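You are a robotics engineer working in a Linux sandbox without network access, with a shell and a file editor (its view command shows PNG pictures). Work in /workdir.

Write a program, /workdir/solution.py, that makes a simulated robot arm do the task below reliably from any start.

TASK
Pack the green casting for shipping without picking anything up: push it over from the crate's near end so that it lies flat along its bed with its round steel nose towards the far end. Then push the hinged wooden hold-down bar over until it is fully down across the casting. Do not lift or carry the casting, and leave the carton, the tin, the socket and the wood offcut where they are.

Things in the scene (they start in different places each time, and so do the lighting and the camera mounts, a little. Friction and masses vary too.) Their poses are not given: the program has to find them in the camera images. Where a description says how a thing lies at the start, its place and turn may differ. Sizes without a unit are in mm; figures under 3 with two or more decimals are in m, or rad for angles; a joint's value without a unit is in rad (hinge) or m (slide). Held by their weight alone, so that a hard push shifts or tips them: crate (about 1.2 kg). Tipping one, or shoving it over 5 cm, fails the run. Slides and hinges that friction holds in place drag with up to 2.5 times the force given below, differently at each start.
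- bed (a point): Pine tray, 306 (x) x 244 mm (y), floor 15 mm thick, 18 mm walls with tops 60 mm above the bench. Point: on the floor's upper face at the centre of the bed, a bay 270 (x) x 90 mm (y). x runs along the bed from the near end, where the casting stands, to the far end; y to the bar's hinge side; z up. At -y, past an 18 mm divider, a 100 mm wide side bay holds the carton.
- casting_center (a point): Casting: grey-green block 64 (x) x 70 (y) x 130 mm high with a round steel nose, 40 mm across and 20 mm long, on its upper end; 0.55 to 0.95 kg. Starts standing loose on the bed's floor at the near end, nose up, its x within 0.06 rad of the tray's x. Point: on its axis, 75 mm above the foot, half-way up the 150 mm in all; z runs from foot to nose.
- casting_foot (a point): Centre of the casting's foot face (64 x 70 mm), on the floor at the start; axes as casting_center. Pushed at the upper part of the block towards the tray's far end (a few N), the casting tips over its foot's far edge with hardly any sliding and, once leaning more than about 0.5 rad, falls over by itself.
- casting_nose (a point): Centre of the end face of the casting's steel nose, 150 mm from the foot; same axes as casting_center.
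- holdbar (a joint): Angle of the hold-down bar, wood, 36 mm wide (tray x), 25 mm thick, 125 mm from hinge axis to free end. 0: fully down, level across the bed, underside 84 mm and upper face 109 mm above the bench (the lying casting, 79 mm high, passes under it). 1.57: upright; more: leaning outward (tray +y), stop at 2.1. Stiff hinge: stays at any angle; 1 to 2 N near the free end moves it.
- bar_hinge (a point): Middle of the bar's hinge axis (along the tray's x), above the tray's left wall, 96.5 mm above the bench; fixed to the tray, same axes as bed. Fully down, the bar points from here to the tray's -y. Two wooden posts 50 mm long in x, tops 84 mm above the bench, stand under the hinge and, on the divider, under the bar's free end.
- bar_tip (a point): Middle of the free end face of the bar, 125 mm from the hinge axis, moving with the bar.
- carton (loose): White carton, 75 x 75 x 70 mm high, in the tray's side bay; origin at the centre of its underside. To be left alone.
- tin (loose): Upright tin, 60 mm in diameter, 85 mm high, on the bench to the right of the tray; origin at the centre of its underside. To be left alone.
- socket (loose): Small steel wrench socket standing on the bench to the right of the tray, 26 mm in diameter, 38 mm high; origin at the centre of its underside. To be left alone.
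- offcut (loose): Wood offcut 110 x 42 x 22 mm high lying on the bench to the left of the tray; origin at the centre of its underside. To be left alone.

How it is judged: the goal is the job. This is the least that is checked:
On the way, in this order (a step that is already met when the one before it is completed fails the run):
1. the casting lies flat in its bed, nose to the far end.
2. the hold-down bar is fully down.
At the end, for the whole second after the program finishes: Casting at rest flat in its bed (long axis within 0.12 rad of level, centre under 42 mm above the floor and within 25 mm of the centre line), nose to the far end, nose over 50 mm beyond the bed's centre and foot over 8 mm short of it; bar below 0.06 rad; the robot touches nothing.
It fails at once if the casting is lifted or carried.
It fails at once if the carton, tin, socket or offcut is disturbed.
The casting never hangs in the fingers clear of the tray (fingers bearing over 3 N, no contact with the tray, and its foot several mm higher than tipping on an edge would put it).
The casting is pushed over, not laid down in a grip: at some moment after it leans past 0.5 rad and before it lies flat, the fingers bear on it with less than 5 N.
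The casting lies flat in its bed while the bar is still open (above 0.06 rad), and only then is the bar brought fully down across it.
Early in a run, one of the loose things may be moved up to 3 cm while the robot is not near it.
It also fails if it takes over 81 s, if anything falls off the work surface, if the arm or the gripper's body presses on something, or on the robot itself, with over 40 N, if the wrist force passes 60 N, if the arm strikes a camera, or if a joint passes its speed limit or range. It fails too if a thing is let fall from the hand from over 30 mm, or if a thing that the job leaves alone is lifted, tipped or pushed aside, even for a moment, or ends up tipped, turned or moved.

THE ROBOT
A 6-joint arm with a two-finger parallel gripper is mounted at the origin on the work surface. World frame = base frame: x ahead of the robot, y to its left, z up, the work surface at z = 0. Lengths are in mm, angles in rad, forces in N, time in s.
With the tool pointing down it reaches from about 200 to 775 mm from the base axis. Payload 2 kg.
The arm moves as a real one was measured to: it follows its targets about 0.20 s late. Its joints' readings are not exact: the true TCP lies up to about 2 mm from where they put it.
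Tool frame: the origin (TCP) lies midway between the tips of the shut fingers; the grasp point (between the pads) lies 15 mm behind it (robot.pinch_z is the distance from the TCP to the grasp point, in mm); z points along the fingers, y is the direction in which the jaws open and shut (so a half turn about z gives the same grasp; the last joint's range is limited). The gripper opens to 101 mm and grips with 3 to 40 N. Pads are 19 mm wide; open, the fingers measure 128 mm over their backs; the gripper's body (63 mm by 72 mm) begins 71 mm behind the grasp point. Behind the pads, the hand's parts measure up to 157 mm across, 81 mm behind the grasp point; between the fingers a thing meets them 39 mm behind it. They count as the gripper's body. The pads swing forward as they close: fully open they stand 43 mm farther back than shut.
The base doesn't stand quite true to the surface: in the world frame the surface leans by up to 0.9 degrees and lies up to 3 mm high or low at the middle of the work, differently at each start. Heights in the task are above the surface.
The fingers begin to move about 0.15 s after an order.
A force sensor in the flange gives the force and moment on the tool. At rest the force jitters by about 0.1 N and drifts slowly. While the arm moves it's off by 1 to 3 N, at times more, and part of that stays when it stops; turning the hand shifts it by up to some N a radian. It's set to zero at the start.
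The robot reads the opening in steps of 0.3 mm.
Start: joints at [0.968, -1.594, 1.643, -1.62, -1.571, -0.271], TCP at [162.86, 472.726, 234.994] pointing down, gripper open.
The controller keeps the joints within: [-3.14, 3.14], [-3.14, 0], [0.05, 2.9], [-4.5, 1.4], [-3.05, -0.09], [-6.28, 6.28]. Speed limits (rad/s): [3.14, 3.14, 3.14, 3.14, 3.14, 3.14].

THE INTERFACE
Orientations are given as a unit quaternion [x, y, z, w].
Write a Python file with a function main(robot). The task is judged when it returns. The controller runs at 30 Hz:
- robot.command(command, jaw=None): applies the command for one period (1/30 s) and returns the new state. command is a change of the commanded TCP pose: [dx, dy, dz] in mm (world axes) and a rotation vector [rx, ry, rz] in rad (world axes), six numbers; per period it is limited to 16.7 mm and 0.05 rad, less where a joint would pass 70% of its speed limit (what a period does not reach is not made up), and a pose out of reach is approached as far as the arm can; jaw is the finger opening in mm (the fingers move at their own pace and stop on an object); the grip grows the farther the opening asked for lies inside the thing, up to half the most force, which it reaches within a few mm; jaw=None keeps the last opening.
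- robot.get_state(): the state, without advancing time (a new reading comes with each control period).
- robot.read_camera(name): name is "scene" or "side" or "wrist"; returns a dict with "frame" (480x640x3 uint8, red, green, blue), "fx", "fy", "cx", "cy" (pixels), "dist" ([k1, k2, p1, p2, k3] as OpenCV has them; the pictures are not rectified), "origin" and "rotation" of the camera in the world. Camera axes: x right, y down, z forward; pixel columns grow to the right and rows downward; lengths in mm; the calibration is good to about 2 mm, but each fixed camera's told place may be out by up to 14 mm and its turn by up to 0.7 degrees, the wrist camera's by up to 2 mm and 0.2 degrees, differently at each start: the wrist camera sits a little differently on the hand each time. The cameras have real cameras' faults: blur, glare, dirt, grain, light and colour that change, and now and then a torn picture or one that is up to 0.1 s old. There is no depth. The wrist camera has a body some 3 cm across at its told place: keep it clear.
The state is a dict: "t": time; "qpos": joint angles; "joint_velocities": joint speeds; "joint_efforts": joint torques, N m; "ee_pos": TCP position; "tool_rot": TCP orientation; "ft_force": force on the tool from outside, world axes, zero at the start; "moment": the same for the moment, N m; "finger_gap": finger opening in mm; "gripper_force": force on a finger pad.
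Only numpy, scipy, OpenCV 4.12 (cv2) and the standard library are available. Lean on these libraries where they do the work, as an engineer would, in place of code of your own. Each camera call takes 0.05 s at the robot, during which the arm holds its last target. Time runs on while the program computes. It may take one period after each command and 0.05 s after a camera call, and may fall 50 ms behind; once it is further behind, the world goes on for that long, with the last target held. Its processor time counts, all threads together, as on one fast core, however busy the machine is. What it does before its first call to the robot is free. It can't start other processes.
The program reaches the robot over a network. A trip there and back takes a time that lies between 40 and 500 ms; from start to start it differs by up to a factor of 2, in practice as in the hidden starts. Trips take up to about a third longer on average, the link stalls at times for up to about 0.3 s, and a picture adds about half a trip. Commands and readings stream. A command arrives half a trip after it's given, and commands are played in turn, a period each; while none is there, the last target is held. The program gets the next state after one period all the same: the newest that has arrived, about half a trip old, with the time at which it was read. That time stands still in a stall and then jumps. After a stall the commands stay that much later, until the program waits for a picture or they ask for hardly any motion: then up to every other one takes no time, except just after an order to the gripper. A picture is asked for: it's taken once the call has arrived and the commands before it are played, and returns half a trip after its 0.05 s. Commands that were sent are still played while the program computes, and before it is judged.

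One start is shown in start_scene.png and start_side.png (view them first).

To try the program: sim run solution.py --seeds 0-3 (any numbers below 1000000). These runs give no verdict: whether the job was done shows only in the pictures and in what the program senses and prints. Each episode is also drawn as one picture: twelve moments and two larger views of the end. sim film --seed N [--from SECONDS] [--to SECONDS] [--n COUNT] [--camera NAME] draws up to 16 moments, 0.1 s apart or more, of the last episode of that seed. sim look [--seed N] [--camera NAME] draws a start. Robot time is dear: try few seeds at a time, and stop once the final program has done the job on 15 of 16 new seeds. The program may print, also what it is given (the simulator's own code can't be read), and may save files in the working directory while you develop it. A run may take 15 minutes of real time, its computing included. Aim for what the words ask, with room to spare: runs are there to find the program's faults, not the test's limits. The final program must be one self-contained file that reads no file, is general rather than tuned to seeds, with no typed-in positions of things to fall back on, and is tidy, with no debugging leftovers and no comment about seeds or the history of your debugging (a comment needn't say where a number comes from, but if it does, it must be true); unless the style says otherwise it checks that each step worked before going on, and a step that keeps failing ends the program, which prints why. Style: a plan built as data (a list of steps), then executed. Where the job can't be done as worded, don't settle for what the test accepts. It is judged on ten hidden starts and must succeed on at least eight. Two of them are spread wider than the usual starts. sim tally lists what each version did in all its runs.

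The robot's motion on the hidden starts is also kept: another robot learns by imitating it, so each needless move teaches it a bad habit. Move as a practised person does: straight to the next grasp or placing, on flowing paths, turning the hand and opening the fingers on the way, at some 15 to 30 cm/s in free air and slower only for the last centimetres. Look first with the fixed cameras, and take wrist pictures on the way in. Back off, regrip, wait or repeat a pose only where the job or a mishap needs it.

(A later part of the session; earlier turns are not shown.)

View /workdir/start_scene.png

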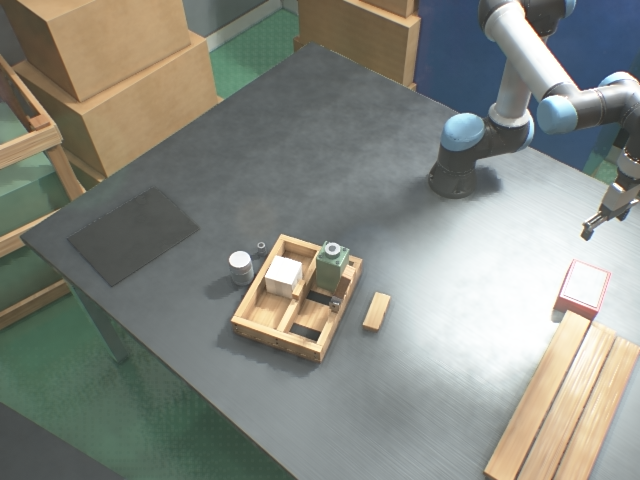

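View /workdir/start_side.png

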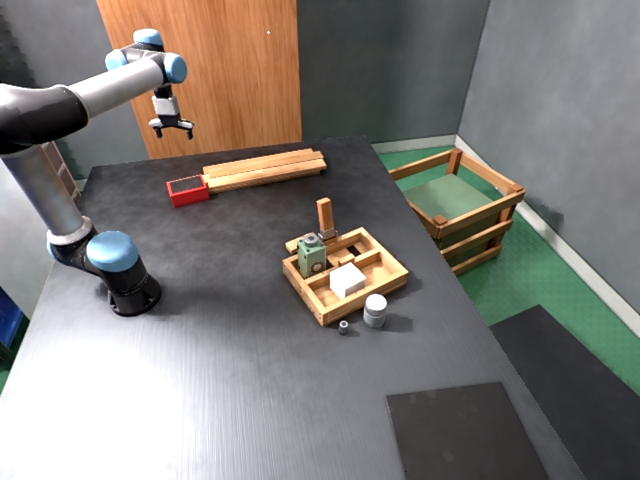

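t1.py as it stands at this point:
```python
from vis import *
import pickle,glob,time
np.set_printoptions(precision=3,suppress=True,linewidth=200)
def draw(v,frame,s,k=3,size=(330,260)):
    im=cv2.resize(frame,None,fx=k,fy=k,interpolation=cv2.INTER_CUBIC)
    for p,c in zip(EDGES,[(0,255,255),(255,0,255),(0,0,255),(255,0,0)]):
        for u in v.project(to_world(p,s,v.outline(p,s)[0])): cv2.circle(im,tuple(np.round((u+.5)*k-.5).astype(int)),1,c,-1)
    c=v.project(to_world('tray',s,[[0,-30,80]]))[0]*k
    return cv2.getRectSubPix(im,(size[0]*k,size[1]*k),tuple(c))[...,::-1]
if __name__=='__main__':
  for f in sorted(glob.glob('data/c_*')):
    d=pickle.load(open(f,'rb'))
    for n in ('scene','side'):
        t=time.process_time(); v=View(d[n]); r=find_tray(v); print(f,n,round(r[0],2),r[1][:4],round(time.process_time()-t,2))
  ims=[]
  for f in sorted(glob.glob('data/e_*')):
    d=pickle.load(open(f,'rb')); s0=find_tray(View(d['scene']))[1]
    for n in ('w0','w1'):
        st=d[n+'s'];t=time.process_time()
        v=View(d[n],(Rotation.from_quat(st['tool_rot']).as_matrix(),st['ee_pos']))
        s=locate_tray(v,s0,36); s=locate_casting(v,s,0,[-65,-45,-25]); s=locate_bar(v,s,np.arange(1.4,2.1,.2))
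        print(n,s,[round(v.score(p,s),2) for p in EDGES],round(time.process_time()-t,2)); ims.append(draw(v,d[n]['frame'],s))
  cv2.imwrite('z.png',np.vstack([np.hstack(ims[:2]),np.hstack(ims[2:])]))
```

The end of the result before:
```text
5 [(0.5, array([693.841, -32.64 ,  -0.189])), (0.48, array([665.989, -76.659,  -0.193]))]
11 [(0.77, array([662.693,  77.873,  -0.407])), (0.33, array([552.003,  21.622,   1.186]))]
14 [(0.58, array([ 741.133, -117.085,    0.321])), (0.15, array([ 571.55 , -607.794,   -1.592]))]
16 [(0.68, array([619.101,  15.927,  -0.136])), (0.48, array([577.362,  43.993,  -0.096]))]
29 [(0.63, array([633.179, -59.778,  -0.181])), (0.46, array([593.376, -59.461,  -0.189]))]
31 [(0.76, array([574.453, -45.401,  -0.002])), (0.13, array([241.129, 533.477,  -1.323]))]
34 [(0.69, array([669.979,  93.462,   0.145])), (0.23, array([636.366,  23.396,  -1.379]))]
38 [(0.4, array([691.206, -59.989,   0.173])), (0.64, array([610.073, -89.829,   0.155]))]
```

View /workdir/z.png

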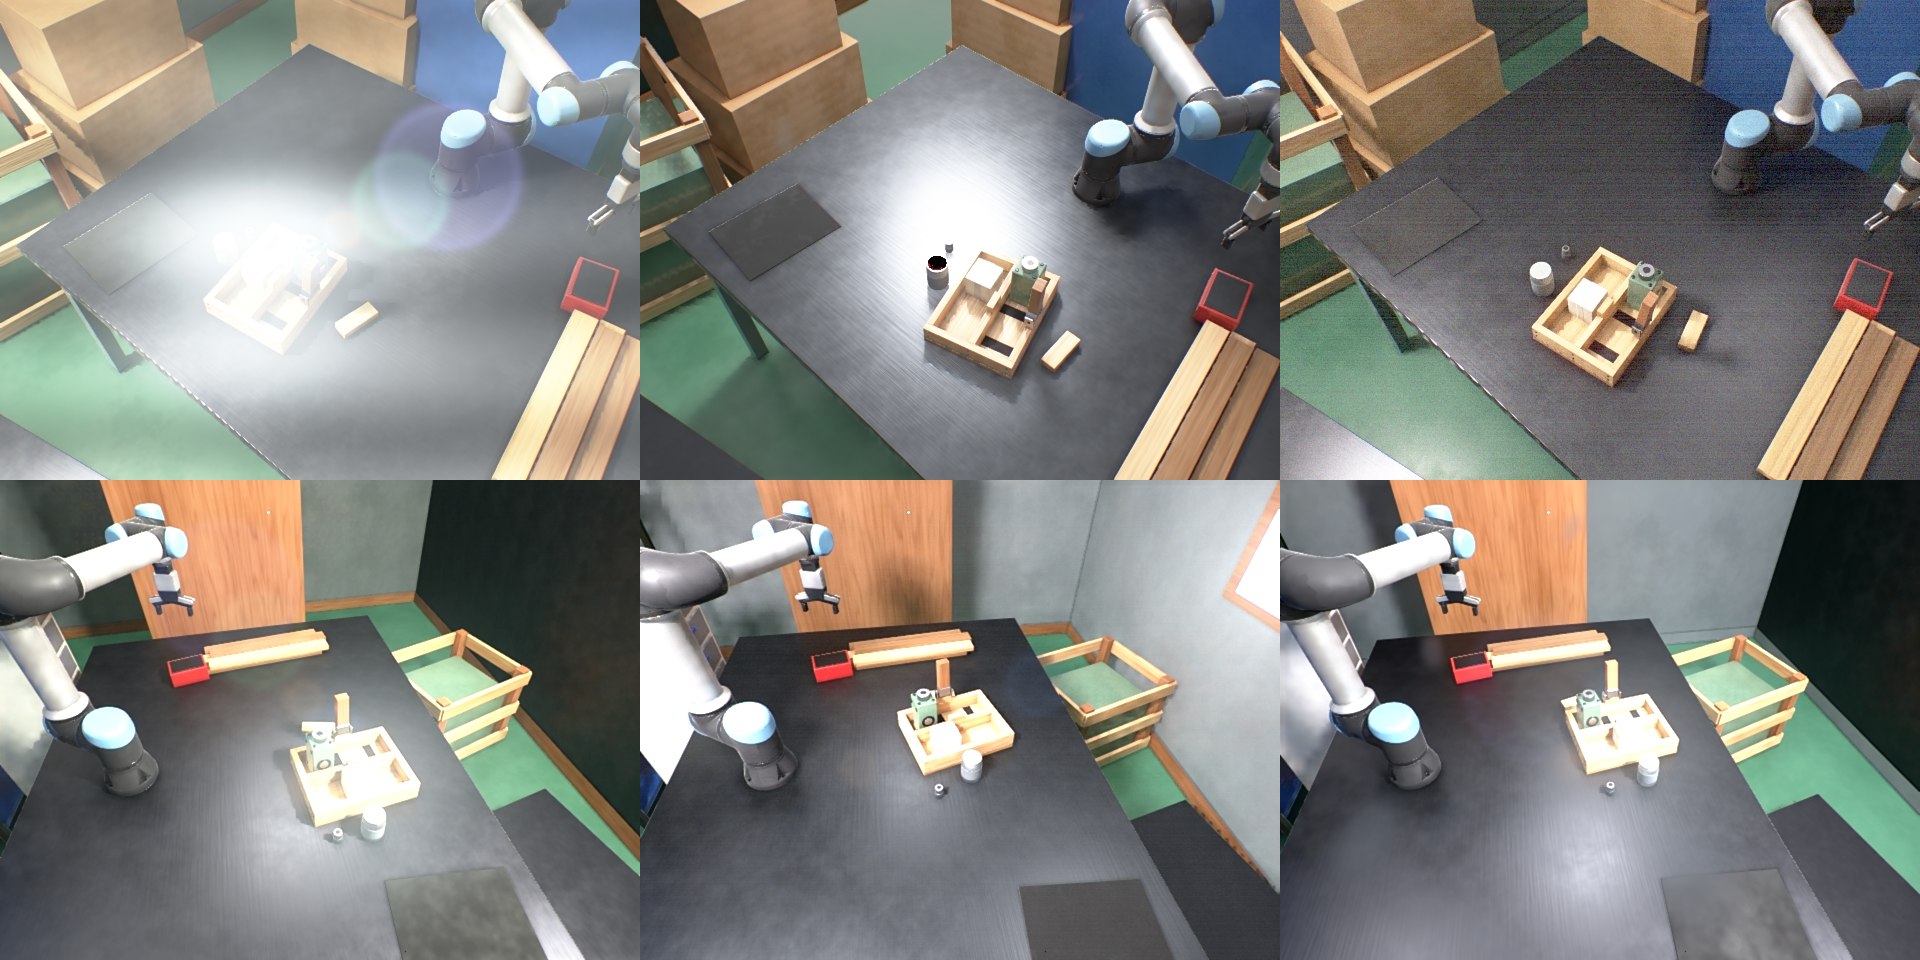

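```bash
cd /workdir; cat > head.txt <<'E'
"""Pack the casting: push it over into its bed, then push the hold-down bar down across it.

A model of the tray, the casting and the bar is matched to the edges in the camera pictures. Both
pushes are made with the shut fingers, which follow the arc of the spot that they touch.
Lengths are in mm, angles in rad, forces in N, times in s.
"""
from collections import namedtuple

E
cat > mot.py <<'E'


# ------------------------------------------------------------------ motion
PERIOD = 1 / 30
FREE_SPEED, NEAR_SPEED, PUSH_SPEED, TOUCH_SPEED = 280.0, 170.0, 110.0, 45.0
TURN_SPEED = 0.9
FORCE_LIMIT = 25.0
FINGER_HALF_X, FINGER_HALF_Y = 13.0, 9.5   # the shut fingertips, along the tray's axes
# The hand points down with its jaws along the bed and the camera on the hinge side.
HAND_IN_TRAY = np.array([[0.0, 1, 0], [1, 0, 0], [0, 0, -1]])


class StepFailed(Exception):
    """A step did not work, but may be tried again."""


class Blocked(Exception):
    """The hand met a force that no step should meet."""


class Arm:
    """Streams smooth paths to the robot and keeps track of the commanded pose."""

    def __init__(self, robot):
        self.robot = robot
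        self.state = robot.get_state()
        self.position = np.array(self.state["ee_pos"], float)
        self.rotation = Rotation.from_quat(self.state["tool_rot"])

    def tick(self, shift=(0, 0, 0), spin=(0, 0, 0)):
        self.state = self.robot.command(np.r_[shift, spin], jaw=0.0)
        self.position = self.position + shift
        self.rotation = Rotation.from_rotvec(spin) * self.rotation

    def hold(self, seconds):
        for _ in range(round(seconds / PERIOD)):
            self.tick()

    def follow(self, points, speeds, rotation=None, blend=0.4, guarded=True):
        """Move through the points, each reached at its speed, rounding corners over `blend` seconds."""
        points = np.vstack([self.position, points])
        spin = np.zeros(3) if rotation is None else (rotation * self.rotation.inv()).as_rotvec()
        legs = np.linalg.norm(np.diff(points, axis=0), axis=1) / speeds + 1e-6
        legs[0] = max(legs[0], np.linalg.norm(spin) / TURN_SPEED)
        times = np.r_[0, np.cumsum(legs)]
        poses = np.c_[points, np.outer(times > 0, spin)]
        clock = np.arange(0, times[-1] + PERIOD, PERIOD)
        kernel = np.hanning(round(blend / PERIOD) + 2)[1:-1]
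        moves = [np.convolve(np.diff(np.interp(clock, times, column)), kernel / kernel.sum()) for column in poses.T]
        for move in np.transpose(moves):
            self.tick(move[:3], move[3:])
            force = np.linalg.norm(self.state["ft_force"])
            if guarded and force > FORCE_LIMIT:
                raise Blocked(f"the hand met {force:.0f} N")

    def wrist_view(self):
        shot = self.robot.read_camera("wrist")
        return View(shot, (self.rotation.as_matrix(), self.position))


# --------------------------------------------------------------------- job
SURE_SCORE, FAIR_SCORE = 0.55, 0.35
FIRST_LOOK = (TRAY_X[0] - 20, 0, 250)
PUSH_HEIGHT, PUSH_LEAN = 112.0, 0.65   # up the casting's near face; lean at which the fingers leave it
PUSH_RADIUS = 110.0                    # along the bar
STANDOFF = 12.0
LEVEL_TOLERANCE = 0.08


def casting_push_point(scene, lean):
    """Where the TCP is, in the tray's frame, when its push has leant the casting by `lean`."""
    spot = turn(1, lean) @ [-BLOCK_X, 0, PUSH_HEIGHT] - [FINGER_HALF_X, 0, 0]
    return turn(2, scene[TURN]) @ spot + [scene[EDGE_X], scene[EDGE_Y], FLOOR]


def bar_push_point(scene, angle):
    """Where the TCP is, in the tray's frame, when it touches the bar's upper face at `angle`."""
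    spot, end = np.array([[0, -PUSH_RADIUS, BAR_THICK / 2], [0, -BAR_LENGTH, BAR_THICK / 2]]) @ turn(0, -angle).T
    spot[1] = max(spot[1], end[1])   # a bar leaning outward meets the fingers' side with its end
    return spot + [scene[HINGE_X], HINGE_Y + FINGER_HALF_Y, HINGE_Z]


class Job:
    def __init__(self, robot):
        self.robot = robot
        self.arm = Arm(robot)
        self.scene = None

    def move(self, path, **options):
        """Follow a list of (point in the tray's frame, speed)."""
        points, speeds = zip(*path)
        rotation = Rotation.from_matrix(turn(2, self.scene[YAW]) @ HAND_IN_TRAY)
        self.arm.follow(to_world("tray", self.scene, points), speeds, rotation, **options)

    def hand_in_tray(self):
        rot, origin = place("tray", self.scene)
        return (self.arm.position - origin) @ rot

    def look(self, read):
        """Update the scene from a wrist picture; `read` gives the new scene and the parts it must match."""
        self.arm.hold(0.1)
        for _ in range(3):
            view = self.arm.wrist_view()
            scene, parts = read(view)
            scores = {part: round(view.score(part, scene), 2) for part in parts}
            if min(scores.values()) > FAIR_SCORE:
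                self.scene = scene
                return
        raise StepFailed(f"the wrist pictures match the model poorly: {scores}")

    def survey(self):
        found = []
        for camera in ("scene", "side"):
            found.append(find_tray(View(self.robot.read_camera(camera))))
            if found[-1][0] > SURE_SCORE:
                break
        score, self.scene = max(found, key=lambda item: item[0])
        if score < FAIR_SCORE:
            raise StepFailed(f"no tray in the fixed cameras' pictures (best match {score:.2f})")

    def approach(self):
        self.move([(FIRST_LOOK, FREE_SPEED)], blend=0.7)

    def check_layout(self):
        def read(view):
            scene = locate_tray(view, self.scene, 45)
            if view.score("tray", scene) < SURE_SCORE:
                scene = best_of(view, "tray", [scene, locate_tray(view, find_tray(view)[1], 6)])
            scene = locate_casting(view, scene, 0, BAY_X[0] + BLOCK_X + np.array([5, 25, 45]))
            return locate_bar(view, scene, np.arange(1.4, BAR_STOP, 0.2)), ("tray", "casting", "bar")

        self.look(read)

    def topple(self):
        touch = casting_push_point(self.scene, 0)
        path = [(touch + [-2 * STANDOFF, 0, 55], NEAR_SPEED), (touch + [-1.5 * STANDOFF, 0, 3], NEAR_SPEED),
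                (touch + [-6, 0, 0], PUSH_SPEED), (touch, TOUCH_SPEED)]
        path += [(casting_push_point(self.scene, lean), min(TOUCH_SPEED + 300 * lean, PUSH_SPEED))
                 for lean in np.linspace(0.05, PUSH_LEAN, 13)]
        path += [(path[-1][0] + [0, 20, 60], NEAR_SPEED)]
        self.move(path)

    def check_casting(self):
        def read(view):
            scene = locate_tray(view, changed(self.scene, {LEAN: np.pi / 2}), 6)
            places = self.scene[EDGE_X] + np.array([-15, 5, 25])
            standing, lying = (locate_casting(view, scene, lean, places) for lean in (0, np.pi / 2))
            lying = view.fit(["casting"], lying, {EDGE_X: 5, EDGE_Y: 5, TURN: 0.05, LEAN: 0.1})
            scene = best_of(view, "casting", [standing, lying])
            return view.fit(["bar", "posts"], scene, {HINGE_X: 2, ANGLE: 0.05}), ("tray", "casting")

        self.look(read)
        if abs(self.scene[LEAN] - np.pi / 2) > LEVEL_TOLERANCE:
            raise StepFailed(f"the casting leans by {self.scene[LEAN]:.2f} rad, so it is not flat")

    def close_bar(self):
        start = self.scene[ANGLE]
        touch = bar_push_point(self.scene, start)
        path = [(touch + [-55, 8, 0], NEAR_SPEED), (touch + [-25, 28, 0], NEAR_SPEED),
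                (touch + [0, 22, 0], NEAR_SPEED), (touch + [0, 6, 0], PUSH_SPEED), (touch, TOUCH_SPEED)]
        path += [(bar_push_point(self.scene, angle), min(TOUCH_SPEED + 300 * (start - angle), 25 + 400 * angle, PUSH_SPEED))
                 for angle in np.linspace(start, 0.04, 40)[1:]]
        self.move(path)
        for k in range(300):
            self.arm.tick((0, 0, -0.1))
            if self.arm.state["ft_force"][2] > 9:
                break
        self.arm.hold(0.7)
        self.move([(self.hand_in_tray() + [0, 0, 70], NEAR_SPEED)], guarded=False)

    def check_bar(self):
        def read(view):
            scene = locate_tray(view, changed(self.scene, {ANGLE: 0}), 6)
            return locate_bar(view, scene, [0.1, 0.3]), ("tray", "bar")

        self.look(read)


Step = namedtuple("Step", "name act check tries")
PLAN = [
    Step("find the tray", Job.survey, None, 3),
    Step("approach the casting", Job.approach, Job.check_layout, 2),
    Step("push the casting over", Job.topple, Job.check_casting, 1),
    Step("push the bar down", Job.close_bar, Job.check_bar, 1),
]


def main(robot):
    job = Job(robot)
    for step in PLAN:
        for _ in range(step.tries):
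            try:
                step.act(job)
                if step.check:
                    step.check(job)
                break
            except StepFailed as failure:
                print(f"{step.name}: {failure}")
        else:
            print(f"stopped: could not {step.name}")
            return
    print("done")
E
cat > dbg.py <<'E'


_main = main
def main(robot):
    import pickle
    np.set_printoptions(precision=3,suppress=True,linewidth=200)
    L={'shots':[],'states':[],'looks':[]}; J=[]
    class W:
        def get_state(s): return robot.get_state()
        def command(s,c,jaw=None):
            st=robot.command(c,jaw=jaw); L['states'].append((np.array(c),st)); return st
        def read_camera(s,n):
            d=robot.read_camera(n); L['shots'].append((n,d,len(L['states']))); return d
    ol=Job.look
    def look(self,read):
        def r(view):
            sc,parts=read(view); L['looks'].append((len(L['shots'])-1,view.hand,self.scene,sc))
            print('t%.1f'%self.arm.state['t'],sc,[round(view.score(p,sc),2) for p in EDGES]); return sc,parts
        ol(self,r)
    Job.look=look
    try: _main(W())
    finally:
        Job.look=ol
        k=int(abs(L['shots'][0][1]['origin'][0])*1000); print('log',k)
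        pickle.dump(L,open('/workdir/data/r_%d.pkl'%k,'wb'))
E
cat head.txt vis.py mot.py > solution.py; cat solution.py dbg.py > dev.py; sim run dev.py --seeds 2
```

```text
seed 2: ran (16.07 s, 0.49 s of it while the program computed)
  peaks (forces smoothed over 0.04 s; joint_speed as a share of its limit): {'wrist_N': 19.07, 'joint_speed': 0.24}
  printed:
    t3.4 [ 626.941 -140.56    -0.319   -0.383    0.003   -0.006  -54.248   -0.322   -0.065    0.      10.304    1.717] [0.87, 0.66, 0.89, 0.72]
    t6.7 [ 627.377 -137.822   -0.536   -0.384    0.006   -0.005  -53.093    0.863   -0.026    1.558    9.855    1.721] [0.93, 0.81, 0.86, 0.73]
    t14.3 [ 628.402 -137.21    -0.575   -0.384    0.008   -0.007  -53.093    0.863   -0.026    1.558    9.908   -0.042] [0.91, 0.5, 0.92, 0.78]
    done
    log 1228789
seed 2 drawn, picture: /workdir/pics/film_7_2.png
1 run
```

View /workdir/pics/film_7_2.png

```bash
cd /workdir; cat > an.py <<'E'
import sys,pickle
from solution import *
from t1 import draw
np.set_printoptions(precision=1,suppress=True,linewidth=200)
L=pickle.load(open('data/r_%s.pkl'%sys.argv[1],'rb'))
ims=[draw(View(L['shots'][i][1],h),L['shots'][i][1]['frame'],s,2,(400,330)) for i,h,_,s in L['looks']]
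cv2.imwrite('z.png',np.hstack(ims))
s=L['looks'][1][3]; R,o=place('tray',s); cmd=np.array([162.86,472.726,234.994])
for i,(c,st) in enumerate(L['states']):
    cmd=cmd+c[:3]
    if i>int(sys.argv[2]) and i%int(sys.argv[3])==0: print(i,'%.2f'%st['t'],(cmd-o)@R,(st['ee_pos']-o)@R,st['ft_force']@R,st['finger_gap'].__round__(1))
E
python3 an.py 1228789 95 3
```

View /workdir/z.png

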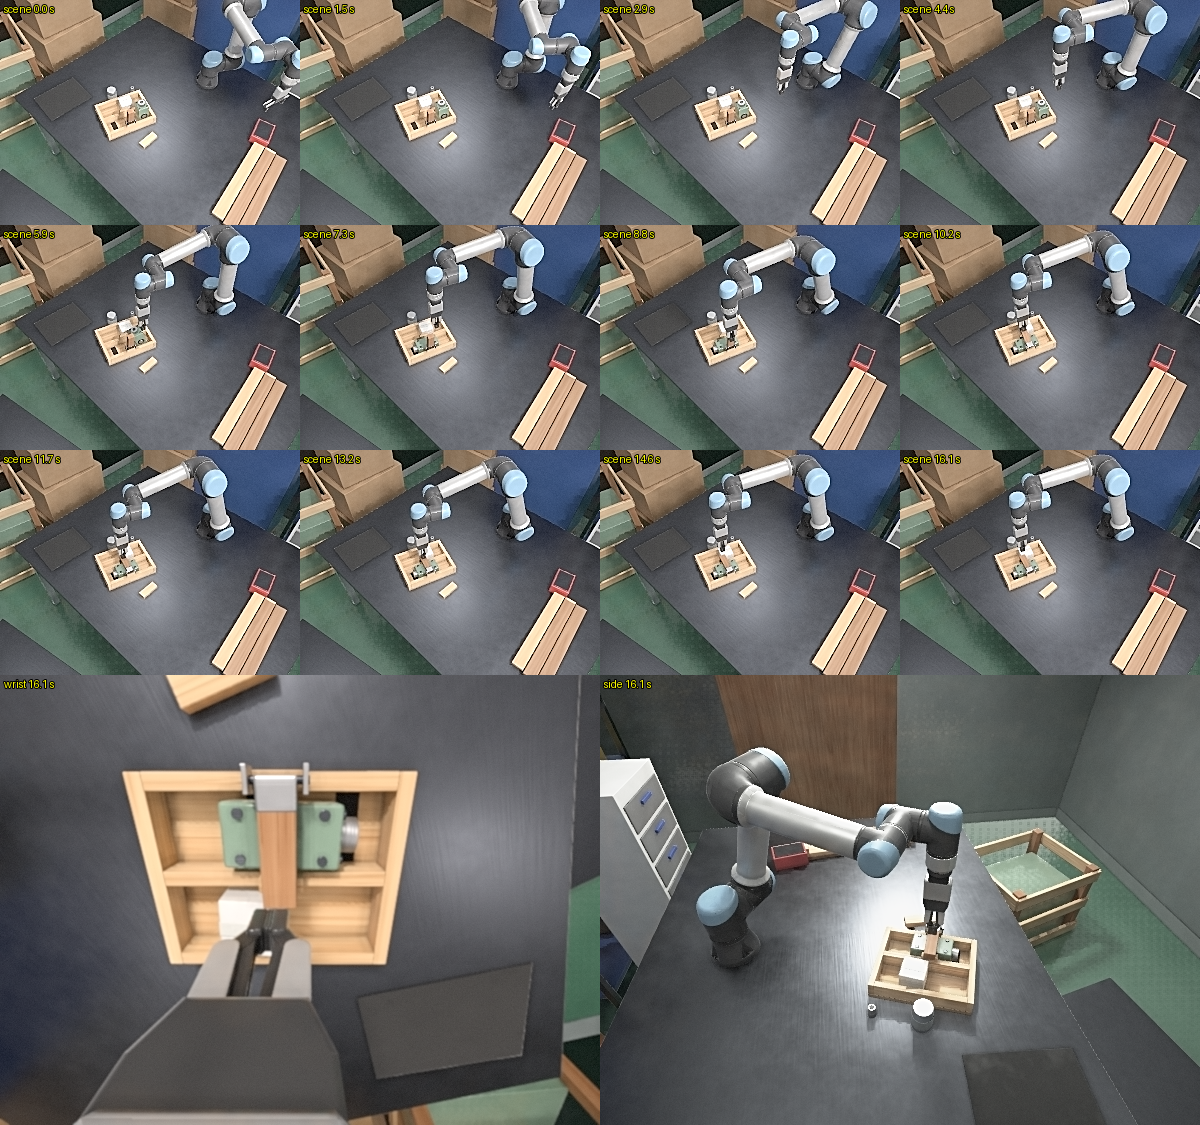

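```text
96 4.22 [-178.2   13.3  233.4] [-186.5   17.1  251.3] [-0.1  0.1  0.4] -0.0
99 4.32 [-171.3   10.2  218.4] [-186.2   17.   250.9] [0.  0.2 0.8] -0.0
102 4.41 [-164.4    7.   203.3] [-185.    16.5  248.4] [-0.4  0.1  0.8] -0.0
105 4.51 [-158.2    4.3  187.8] [-181.6   15.   241.5] [-1.9 -0.2  1.9] -0.0
108 4.62 [-154.     2.8  171.7] [-175.9   12.4  229.2] [ 0.4 -0.8  1.8] -0.0
111 4.72 [-151.5    2.4  155.1] [-169.6    9.6  215.5] [ 1.  -0.4  1.6] -0.0
114 4.82 [-148.4    2.3  140. ] [-163.3    6.7  200.7] [0.6 1.3 0.3] -0.0
117 4.92 [-142.6    2.3  130.7] [-157.9    4.5  185.1] [ 0.3 -1.2 -0.4] -0.0
120 5.02 [-135.7    2.3  127.7] [-154.     3.3  169. ] [-0.5 -0.5 -0.7] -0.0
123 5.12 [-130.     2.2  128.2] [-150.7    2.7  153.4] [ 0.  -1.2 -1.1] -0.0
126 5.22 [-124.4    1.9  130.4] [-146.5    2.5  140.8] [ 0.1 -0.7 -1.5] -0.0
129 5.30 [-117.4    1.5  133.5] [-141.9    2.4  134.2] [-0.6  0.  -1.1] -0.0
132 5.42 [-108.6    0.9  136.8] [-135.1    2.3  130. ] [-1.2  0.2  0. ] -0.0
135 5.51 [-98.6   0.3 139.8] [-130.1    2.1  129.8] [-5.  -0.6  2.4] -0.0
138 5.62 [-87.9  -0.4 142.1] [-123.2    1.8  131.7] [-3.5 -0.1  2.8] -0.0
141 5.71 [-77.   -1.1 143.4] [-116.2    1.4  134.2] [-1.7 -0.1  2.5] -0.0
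144 5.81 [-66.1  -1.8 143.9] [-107.3    0.9  137.2] [-1.9  0.4  0.9] -0.0
147 5.92 [-56.6  -1.7 145.7] [-96.5   0.3 140.1] [-1.2 -0.6  0.7] -0.0
150 6.02 [-51.2   0.7 153.6] [-86.   -0.5 142. ] [-0.7 -0.  -0.4] -0.0
153 6.12 [-50.    5.4 167.7] [-75.3  -1.2 143.2] [-0.4 -0.7 -0. ] -0.0
156 6.21 [-50.   10.8 183.5] [-66.   -1.4 144.5] [-0.2 -0.5 -0.7] -0.0
159 6.32 [-50.   15.  196.1] [-57.6  -0.5 149. ] [ 0.4 -0.5 -0.7] -0.0
162 6.41 [-50.   17.  202.1] [-53.3   2.1 157.4] [ 0.1 -0.9 -1.2] -0.0
165 6.52 [-50.   17.4 203. ] [-51.    6.8 171.4] [ 0.8 -0.9 -0.4] -0.0
168 6.62 [-50.   17.4 203. ] [-50.1  11.2 184.7] [ 0.3 -1.6 -0.8] -0.0
171 7.13 [-50.   17.6 203. ] [-50.   17.3 202.9] [-0.  -0.6 -0.1] -0.0
174 7.24 [-49.8  21.4 203. ] [-50.   17.3 203. ] [-0.2 -0.6  0.1] -0.0
177 7.33 [-49.1  32.4 203.1] [-50.   17.4 203. ] [-0.3 -0.5 -0.2] -0.0
180 7.44 [-48.2  48.5 203.2] [-50.   17.7 203. ] [-0.2 -0.9  0.1] -0.0
183 7.53 [-47.3  65.4 203.2] [-49.8  19.8 203. ] [ 0.5 -1.3  0.1] -0.0
186 7.64 [-46.1  82.3 203.3] [-49.4  26.3 203.1] [ 0.3 -1.4  0.2] -0.0
189 7.73 [-42.2  97.6 203.4] [-48.8  36.5 203.1] [-0.4 -1.1 -0.5] -0.0
192 7.84 [-32.9 109.6 203.4] [-47.8  52.2 203.2] [-0.4 -3.  -1.1] -0.0
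195 7.93 [-19.  117.1 203.4] [-46.8  66.9 203.3] [-0.7 -1.5  0.1] -0.0
198 8.04 [ -4.4 118.3 203.4] [-44.2  84.  203.4] [-1.1  0.6  0.3] -0.0
201 8.14 [  6.  113.  203.4] [-38.3  97.9 203.6] [-0.7 -0.3  0.5] -0.0
204 8.24 [  9.6 104.8 203.4] [-28.3 108.5 203.7] [-0.8  0.5 -0.4] -0.0
207 8.34 [  9.9  97.7 203.5] [-15.7 114.2 203.7] [-0.4  0.4  0.4] -0.0
210 8.44 [  9.9  92.  204.1] [ -4.  114.2 203.5] [ 1.7 -0.1 -0.4] -0.0
213 8.54 [  9.9  85.6 205.1] [  3.8 109.7 203.4] [ 1.   0.4 -0.5] -0.0
216 8.63 [  9.9  77.4 206.2] [  7.3 103.9 203.3] [ 1.  -0.6 -0.4] -0.0
219 8.74 [  9.9  67.6 206.8] [  9.   97.1 203.7] [ 0.8  2.3 -0.7] -0.0
222 8.84 [  9.9  56.8 206.7] [  9.5  91.3 204.5] [-1.2  2.1  2.2] -0.0
225 8.94 [  9.9  45.9 205.5] [  9.7  84.1 205.5] [-0.8  2.5  0.9] -0.0
228 9.04 [  9.9  35.2 203.2] [  9.9  75.5 206.3] [-0.4  2.3  1.9] -0.0
231 9.13 [  9.9  24.8 199.8] [ 10.   66.6 206.6] [0.5 1.  0.4] -0.0
234 9.23 [  9.9  14.7 195.5] [ 10.1  56.2 206.3] [ 1.2  3.1 -0. ] -0.0
237 9.34 [  9.9   5.1 190.1] [ 10.1  44.6 204.7] [2.  3.1 0.9] 0.0
240 9.44 [  9.9  -3.9 183.9] [ 10.1  34.1 202.2] [2.3 2.4 0.5] 0.0
243 9.54 [  9.9 -12.2 176.8] [ 10.1  23.8 198.7] [ 1.7  1.7 -0.6] 0.0
246 9.64 [  9.9 -19.8 168.9] [ 10.1  13.8 194.3] [2.9 1.2 0.4] 0.0
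249 9.73 [  9.9 -26.6 160.2] [ 10.2   5.2 189.3] [1.9 1.3 0. ] 0.0
252 9.84 [  9.9 -32.5 151. ] [ 10.2  -4.5 182.5] [1.4 1.6 0.6] 0.0
255 9.93 [  9.9 -37.4 141.3] [ 10.2 -12.  175.9] [1.3 0.9 0.8] 0.0
258 10.04 [  9.9 -41.1 131.9] [ 10.2 -20.1 167.4] [0.8 2.1 1.9] 0.0
261 10.14 [  9.9 -43.6 124. ] [ 10.2 -26.7 158.7] [1.  1.5 0.8] 0.0
264 10.24 [  9.9 -45.  118.3] [ 10.2 -32.4 149.5] [ 0.9 -0.2  1.5] 0.0
267 10.34 [  9.9 -45.6 114.8] [ 10.2 -37.1 140.1] [0.7 1.5 1.7] 0.0
270 10.44 [  9.9 -45.9 113.6] [ 10.1 -40.6 131.4] [0.9 1.1 1.4] 0.0
273 10.54 [  9.9 -45.9 113.4] [ 10.  -43.  124.2] [0.6 1.3 1.1] 0.0
276 10.63 [  9.9 -45.9 113.1] [ 10.  -44.3 119.4] [0.7 1.2 0.4] 0.0
279 10.74 [  9.9 -45.9 112.8] [ 10.  -45.2 116. ] [0.9 1.2 1.2] 0.0
282 10.84 [  9.9 -45.9 112.5] [ 10.  -45.5 114.5] [0.4 0.2 1.6] 0.0
285 10.94 [  9.9 -45.9 112.2] [ 10.  -45.6 113.8] [0.5 0.6 1.5] 0.0
288 11.04 [  9.9 -45.9 111.9] [ 10.  -45.7 113.3] [0.6 0.6 1.7] 0.0
291 11.14 [  9.9 -45.9 111.6] [ 10.  -45.7 113. ] [0.5 0.7 1.6] 0.0
294 11.24 [  9.8 -45.9 111.3] [ 10.  -45.8 112.6] [0.3 0.4 2.2] 0.0
297 11.34 [  9.8 -45.9 111. ] [ 10.  -45.8 112.3] [0.3 0.2 2. ] 0.0
300 11.44 [  9.8 -45.9 110.7] [ 10.  -45.8 112. ] [ 0.2 -0.2  2.1] 0.0
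303 11.54 [  9.8 -45.9 110.4] [ 10.  -45.9 111.7] [ 0.3 -0.3  2.1] 0.0
306 11.64 [  9.8 -45.9 110.1] [ 10.  -45.9 111.4] [-0.   0.   1.8] 0.0
309 11.74 [  9.8 -45.9 109.8] [ 10.  -45.9 111.1] [ 0.2 -0.3  2.2] 0.0
312 11.83 [  9.8 -45.9 109.5] [ 10.  -45.9 110.9] [ 0.7 -0.6  2.4] 0.0
315 11.94 [  9.8 -45.9 109.2] [ 10.  -46.  110.6] [ 0.6 -0.7  2.4] 0.0
318 12.04 [  9.8 -45.9 108.9] [ 10.  -46.  110.3] [ 0.6 -0.9  2.3] 0.0
321 12.14 [  9.8 -45.9 108.6] [ 10. -46. 110.] [ 0.4 -0.7  1.9] 0.0
324 12.23 [  9.8 -45.9 108.3] [ 10.  -46.1 109.7] [ 0.8 -1.1  2.4] 0.0
327 12.34 [  9.8 -45.9 108. ] [ 10.  -46.1 109.4] [ 0.6 -1.3  2.3] 0.0
330 12.44 [  9.8 -45.9 107.7] [ 10.  -46.1 109.1] [ 0.6 -1.4  2.4] 0.0
333 12.53 [  9.8 -45.9 107.4] [ 10.  -46.1 108.8] [-0.1 -1.6  3.9] 0.0
336 12.64 [  9.8 -45.9 107.1] [ 10.  -46.1 108.7] [-1.4 -1.9  6.9] 0.0
339 12.74 [  9.8 -45.9 106.8] [ 10.1 -46.1 108.7] [-2.3 -1.5  9.3] 0.0
342 12.84 [  9.8 -45.9 106.8] [ 10.1 -46.2 108.6] [-3.4 -1.5 11.9] 0.0
345 12.94 [  9.8 -45.9 106.8] [ 10.2 -46.2 108.5] [-4.5 -1.8 14.6] 0.0
348 13.04 [  9.8 -45.9 106.8] [ 10.2 -46.2 108.4] [-5.4 -1.5 16.6] 0.0
351 13.14 [  9.8 -45.9 106.8] [ 10.2 -46.2 108.4] [-5.9 -1.6 17.6] 0.0
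354 13.24 [  9.8 -45.9 106.8] [ 10.2 -46.2 108.4] [-6.3 -1.7 17.8] 0.0
357 13.34 [  9.8 -45.9 106.8] [ 10.2 -46.2 108.3] [-6.1 -1.7 18.2] 0.0
360 13.44 [  9.8 -45.9 106.8] [ 10.2 -46.2 108.3] [-6.1 -1.7 18.2] 0.0
363 13.54 [  9.8 -45.9 107.7] [ 10.2 -46.2 108.3] [-6.4 -1.7 18.3] 0.0
366 13.64 [  9.8 -45.9 113.7] [ 10.2 -46.2 108.3] [-6.2 -1.6 18.1] 0.0
369 13.74 [  9.8 -45.9 126.9] [ 10.2 -46.2 108.4] [-6.1 -1.7 17.7] 0.0
372 13.84 [  9.8 -45.9 143.6] [ 10.1 -46.2 108.6] [-3.  -1.9  9.4] 0.0
375 13.94 [  9.8 -45.9 159.9] [  9.7 -46.  110.7] [ 0.2  0.1 -1. ] -0.0
378 14.04 [  9.8 -45.9 171.7] [  9.7 -45.9 118.7] [-0.1 -0.1 -0.9] -0.0
381 14.14 [  9.8 -45.9 176.3] [  9.9 -46.  131.6] [1.2 0.1 0.2] -0.0
384 14.24 [  9.8 -45.9 176.8] [ 10.1 -46.  146.6] [-0.6 -0.8 -0.4] -0.0
387 14.34 [  9.8 -45.9 176.8] [ 10.2 -46.  160.3] [ 0.5  0.3 -1.2] -0.0
```

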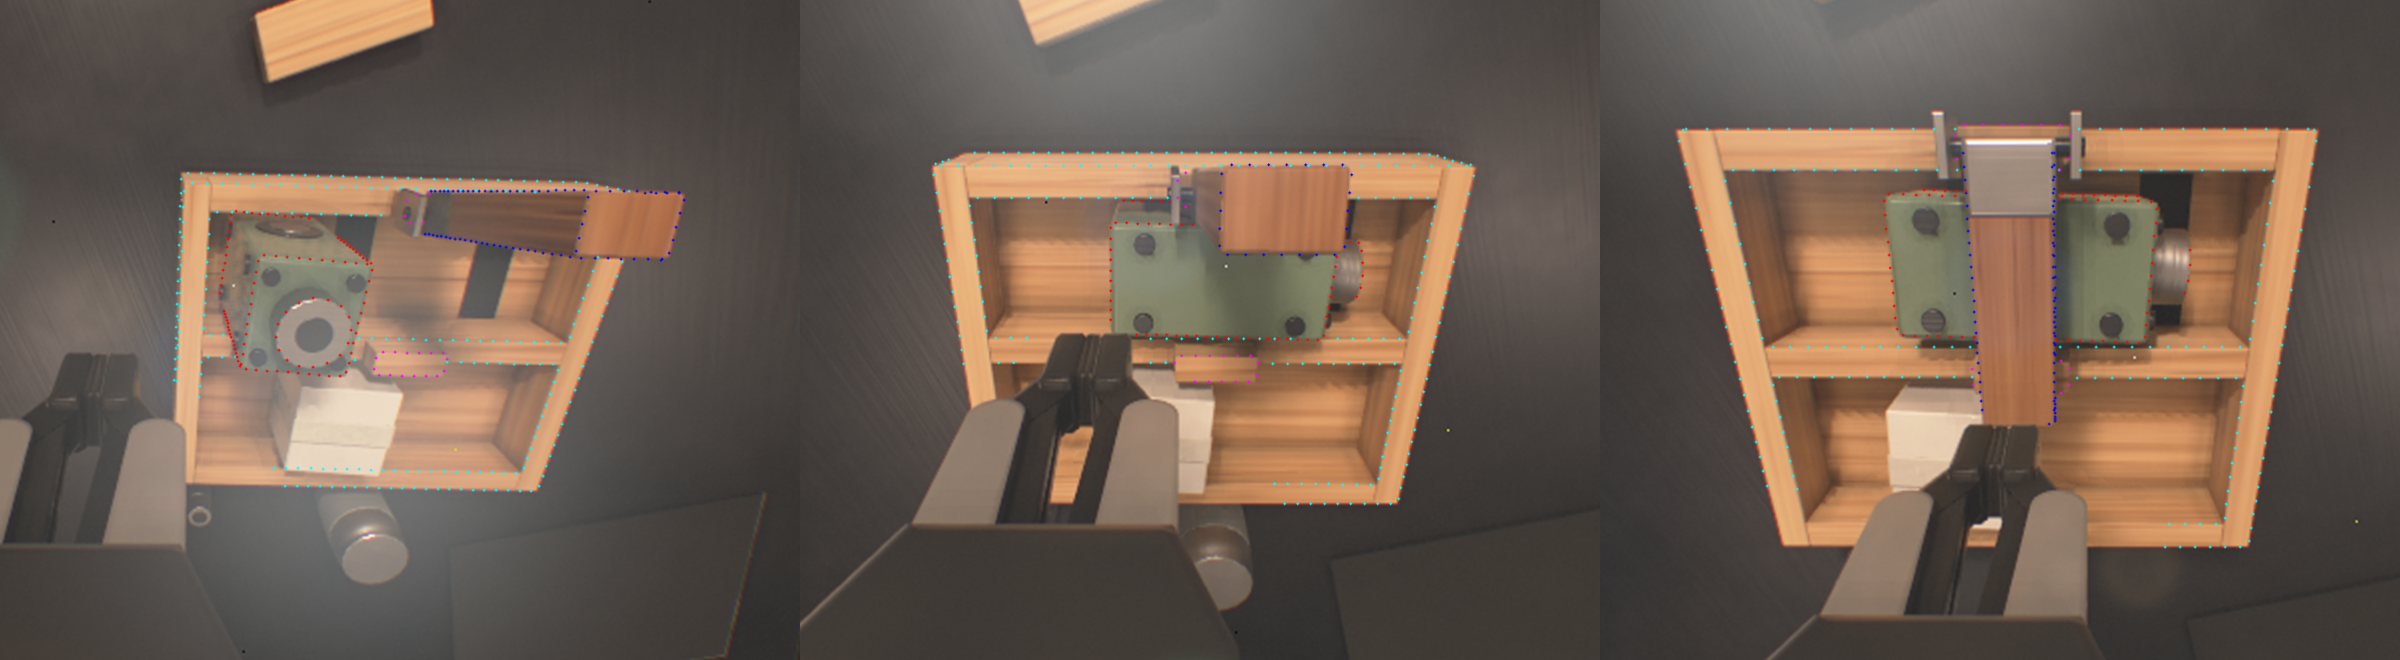

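```bash
cd /workdir; python3 - <<'E'
s=open('mot.py').read()
def rep(a,b,new):
    global s
    i=s.index(a); j=s.index(b,i) if b else len(s); s=s[:i]+new+s[j:]
rep('class Blocked','class Arm','''class JobStopped(Exception):
    """Something is wrong that trying again would not mend."""


''')
rep('            force = np.linalg','    def wrist_view','''            force = np.linalg.norm(self.state["ft_force"])
            if guarded and force > FORCE_LIMIT:
                self.follow([self.state["ee_pos"]], [FREE_SPEED], blend=0.1, guarded=False)
                raise JobStopped(f"the hand met an unexpected {force:.0f} N")

    def press_down(self, force, lowest, timeout=6.0):
        """Sink until the upward force passes `force`; returns where, or None if it never does.

        The target leads the measured height by PRESS_LEAD at most, which bounds the force however
        late the readings come.
        """
        for _ in range(round(timeout / PERIOD)):
            measured = np.array(self.state["ee_pos"])
            if self.state["ft_force"][2] > force:
                return measured
            if measured[2] < lowest:
                break
            self.tick((0, 0, np.clip(measured[2] - PRESS_LEAD - self.position[2], -0.3, 0)))
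        return None

''')
s=s.replace("FORCE_LIMIT = 25.0\n","FORCE_LIMIT = 30.0\nPRESS_LEAD = 1.6\n")
rep("STANDOFF = 12.0","\n\ndef casting_push","""SEATING_FORCE = 9.0                    # well above the hinge's drag
LEVEL_TOLERANCE, BAR_TOLERANCE = 0.1, 0.05
""")
rep("    def hand_in_tray",None,'''    def in_tray(self, point):
        rot, origin = place("tray", self.scene)
        return (point - origin) @ rot

    def look(self, read):
        """Update the scene from a wrist picture; `read` gives the new scene and the parts it must match."""
        self.arm.hold(0.15)
        for _ in range(5):
            view = self.arm.wrist_view()
            scene, parts = read(view)
            scores = {part: round(view.score(part, scene), 2) for part in parts}
            if min(scores.values()) > FAIR_SCORE:
                self.scene = scene
                return
        raise JobStopped(f"the wrist pictures match the model poorly: {scores}")

    def survey(self):
        found = []
        for camera in ("scene", "side"):
            found.append(find_tray(View(self.robot.read_camera(camera))))
            if found[-1][0] > SURE_SCORE:
                break
        self.survey_score, self.scene = max(found, key=lambda item: item[0])

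    def check_survey(self):
        if self.survey_score < FAIR_SCORE:
            raise StepFailed(f"no tray in the fixed cameras' pictures (best match {self.survey_score:.2f})")

    def approach(self):
        self.move([(FIRST_LOOK, FREE_SPEED)], blend=0.7)

    def check_approach(self):
        def read(view):
            scene = locate_tray(view, self.scene, 45)
            if view.score("tray", scene) < SURE_SCORE:
                scene = best_of(view, "tray", [scene, locate_tray(view, find_tray(view)[1], 6)])
            scene = locate_casting(view, scene, 0, BAY_X[0] + BLOCK_X + np.array([5, 25, 45]))
            return locate_bar(view, scene, np.arange(1.4, BAR_STOP, 0.2)), ("tray", "casting", "bar")

        self.look(read)
        miss = np.linalg.norm(self.in_tray(self.arm.position) - FIRST_LOOK)
        if miss > 70:
            raise StepFailed(f"the hand is {miss:.0f} mm from its place over the tray's near end")

    def topple(self):
        touch = casting_push_point(self.scene, 0)
        path = [(touch + [-24, 0, 55], NEAR_SPEED), (touch + [-18, 0, 3], NEAR_SPEED),
                (touch + [-6, 0, 0], PUSH_SPEED), (touch, TOUCH_SPEED)]
        path += [(casting_push_point(self.scene, lean), min(TOUCH_SPEED + 300 * lean, PUSH_SPEED))
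                 for lean in np.linspace(0, PUSH_LEAN, 14)[1:]]
        path += [(path[-1][0] + [0, 20, 60], NEAR_SPEED)]   # on towards the bar, in sight of the bed
        self.move(path)

    def check_casting(self):
        def read(view):
            scene = locate_tray(view, changed(self.scene, {LEAN: np.pi / 2}), 6)
            places = self.scene[EDGE_X] + np.array([-15, 5, 25])
            standing, lying = (locate_casting(view, scene, lean, places) for lean in (0, np.pi / 2))
            lying = view.fit(["casting"], lying, {EDGE_X: 5, EDGE_Y: 5, TURN: 0.05, LEAN: 0.1})
            scene = best_of(view, "casting", [standing, lying])
            return view.fit(["bar", "posts"], scene, {HINGE_X: 2, ANGLE: 0.05}), ("tray", "casting")

        self.look(read)
        foot, tilt = self.scene[EDGE_X], np.pi / 2 - self.scene[LEAN]
        if tilt > np.pi / 4:
            raise StepFailed("the casting still stands")
        if abs(tilt) > LEVEL_TOLERANCE:
            raise JobStopped(f"the casting lies {tilt:.2f} rad off level")
        if not foot < self.scene[HINGE_X] - BAR_WIDTH / 2 < foot + BLOCK_Z - BAR_WIDTH:
            raise JobStopped(f"the casting lies with its foot at {foot:.0f} mm, not under the bar")

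    def close_bar(self):
        start, end = self.scene[ANGLE], 1.0 / PUSH_RADIUS
        touch = bar_push_point(self.scene, start)
        if start > 1.0:   # round the bar's side to its outer face
            path = [(touch + [-55, 8, 0], NEAR_SPEED), (touch + [-25, 28, 0], NEAR_SPEED),
                    (touch + [0, 22, 0], NEAR_SPEED), (touch + [0, 6, 0], PUSH_SPEED)]
        else:
            path = [(touch + [0, 12 * np.sin(start), 12], NEAR_SPEED)]
        path += [(bar_push_point(self.scene, angle),
                  min(TOUCH_SPEED + 300 * (start - angle), 20 + 400 * angle, PUSH_SPEED))
                 for angle in np.linspace(max(start, end), end, 40)]
        unloaded = self.arm.state["ft_force"][2]
        self.move(path)
        self.seated_at = self.arm.press_down(unloaded + SEATING_FORCE, lowest=self.arm.position[2] - 9)
        self.move([(self.in_tray(self.arm.position) + [0, -10, 85], NEAR_SPEED)], guarded=False)

    def check_bar(self):
        def read(view):
            scene = locate_tray(view, changed(self.scene, {ANGLE: 0}), 6)
            return locate_bar(view, scene, np.arange(0.1, 1.0, 0.2)), ("tray", "bar")

        self.look(read)
        if self.seated_at is None:
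            raise StepFailed("the fingers did not feel the bar reach its post")
        felt = (self.in_tray(self.seated_at)[2] - POST_TOP - BAR_THICK) / PUSH_RADIUS
        if felt > BAR_TOLERANCE or self.scene[ANGLE] > 2 * BAR_TOLERANCE:
            raise StepFailed(f"the bar is open by {felt:.2f} rad by touch and {self.scene[ANGLE]:.2f} rad by sight")


Step = namedtuple("Step", "name act check tries")
PLAN = [
    Step("find the tray", Job.survey, Job.check_survey, 5),
    Step("approach the casting", Job.approach, Job.check_approach, 2),
    Step("push the casting over", Job.topple, Job.check_casting, 3),
    Step("push the bar down", Job.close_bar, Job.check_bar, 2),
]


def carry_out(step, job):
    for _ in range(step.tries):
        try:
            step.act(job)
            step.check(job)
            return
        except StepFailed as failure:
            print(f"{step.name}: {failure}")
    raise JobStopped(f"it failed {step.tries} times")


def main(robot):
    job = Job(robot)
    for step in PLAN:
        try:
            carry_out(step, job)
        except JobStopped as reason:
            print(f"Stopped, could not {step.name}: {reason}")
            return
    print("Done: the casting lies flat in its bed and the bar is down across it.")
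''')
s=s.replace("        self.scene = None\n","        self.scene = None\n        self.survey_score = 0.0\n        self.seated_at = None\n")
open('mot.py','w').write(s)
d=open('dbg.py').read()
d=d.replace("    try: _main(W())","""    op=Arm.press_down
    def pd(self,*a,**k):
        n=len(L['states']); r=op(self,*a,**k); s=L['looks'][-1][3]; R,o=place('tray',s)
        print('press %.2fs'%((len(L['states'])-n)/30), None if r is None else (r-o)@R); return r
    Arm.press_down=pd
    try: _main(W())""").replace("        Job.look=ol\n","        Job.look=ol; Arm.press_down=op\n        print('survey',L['looks'][0][2][:4],[s[0] for s in L['shots']])\n")
open('dbg.py','w').write(d)
E
cat head.txt vis.py mot.py > solution.py; cat solution.py dbg.py > dev.py; sim run dev.py --seeds 1,14,38,21 || sim run dev.py --seeds 19-22
```

```text
seed 1: ran (15.19 s, 0.28 s of it while the program computed)
  peaks (forces smoothed over 0.04 s; joint_speed as a share of its limit): {'wrist_N': 17.89, 'joint_speed': 0.38}
  printed:
    t3.3 [545.162   4.426   0.4     0.39   -0.002   0.003 -59.21   -1.495  -0.013   0.     11.203   1.982] [0.84, 0.6, 0.77, 0.79]
    t6.5 [544.009   6.079   1.217   0.39   -0.001   0.004 -59.556   2.592  -0.013   1.564  11.234   1.982] [0.93, 0.9, 0.87, 0.74]
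    press 1.23s [ 11.428 -46.394 108.246]
    t13.4 [544.479   7.663   1.242   0.387   0.      0.005 -59.556   2.592  -0.013   1.564   9.747  -0.008] [0.89, 0.53, 0.81, 0.73]
    Done: the casting lies flat in its bed and the bar is down across it.
    survey [558.403  16.213   0.      0.411] ['scene', 'wrist', 'wrist', 'wrist']
    log 1266725
seed 14: ran (15.89 s, 0.44 s of it while the program computed)
  peaks (forces smoothed over 0.04 s; joint_speed as a share of its limit): {'wrist_N': 12.28, 'joint_speed': 0.31}
  printed:
    t3.9 [ 710.66  -113.664    4.054    0.308   -0.008   -0.005  -53.515    1.694    0.013    0.       9.218    1.869] [0.83, 0.61, 0.66, 0.8]
    t7.1 [ 710.452 -111.606    3.601    0.307   -0.011   -0.006  -53.23     1.993    0.024    1.602    9.692    1.86 ] [0.89, 0.91, 0.7, 0.76]
    press 1.53s [  9.942 -46.444 107.95 ]
    t14.1 [ 711.223 -110.425    3.172    0.308   -0.01    -0.007  -53.23     1.993    0.024    1.602    9.742   -0.033] [0.86, 0.67, 0.82, 0.74]
    Done: the casting lies flat in its bed and the bar is down across it.
    survey [710.777 -89.251   0.      0.327] ['scene', 'wrist', 'wrist', 'wrist']
    log 1224997
seed 38: ran (16.11 s, 0.68 s of it while the program computed)
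  peaks (forces smoothed over 0.04 s; joint_speed as a share of its limit): {'wrist_N': 13.06, 'joint_speed': 0.31}
  printed:
    t4.4 [642.55  -91.821   6.204   0.103  -0.01   -0.002 -48.619  -3.7    -0.007   0.      6.751   1.67 ] [0.88, 0.49, 0.76, 0.73]
    t7.6 [643.072 -89.72    4.188   0.102  -0.015  -0.006 -47.796  -4.815   0.02    1.596   8.332   1.661] [0.89, 0.81, 0.81, 0.76]
    press 1.73s [  8.618 -46.485 107.512]
    t14.3 [644.086 -88.91    3.322   0.104  -0.014  -0.008 -47.796  -4.815   0.02    1.596   9.789  -0.022] [0.87, 0.66, 0.85, 0.74]
    Done: the casting lies flat in its bed and the bar is down across it.
    survey [644.602 -73.097   0.      0.117] ['scene', 'side', 'wrist', 'wrist', 'wrist']
    log 1243424
seed 21: ran (15.05 s, 0.47 s of it while the program computed)
  peaks (forces smoothed over 0.04 s; joint_speed as a share of its limit): {'wrist_N': 15.1, 'joint_speed': 0.22}
  printed:
    t3.2 [643.692   1.779   2.856  -0.384  -0.009  -0.    -52.866   3.677  -0.048   0.     10.293   1.707] [0.92, 0.49, 0.78, 0.81]
    t6.6 [643.555   3.44    1.958  -0.384  -0.013   0.003 -54.042   5.513  -0.039   1.562  10.401   1.714] [0.89, 0.83, 0.6, 0.68]
    press 1.50s [ 10.665 -46.375 108.189]
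    t13.2 [644.798   3.87    1.858  -0.384  -0.013   0.002 -54.042   5.513  -0.039   1.562  10.132  -0.043] [0.92, 0.55, 0.9, 0.78]
    Done: the casting lies flat in its bed and the bar is down across it.
    survey [645.382   5.543   0.     -0.367] ['scene', 'wrist', 'wrist', 'wrist']
    log 1285299
seed 1 drawn, picture: /workdir/pics/film_11_1.png
seed 14 drawn, picture: /workdir/pics/film_11_14.png
seed 21 drawn, picture: /workdir/pics/film_11_21.png
seed 38 drawn, picture: /workdir/pics/film_11_38.png
4 run
```

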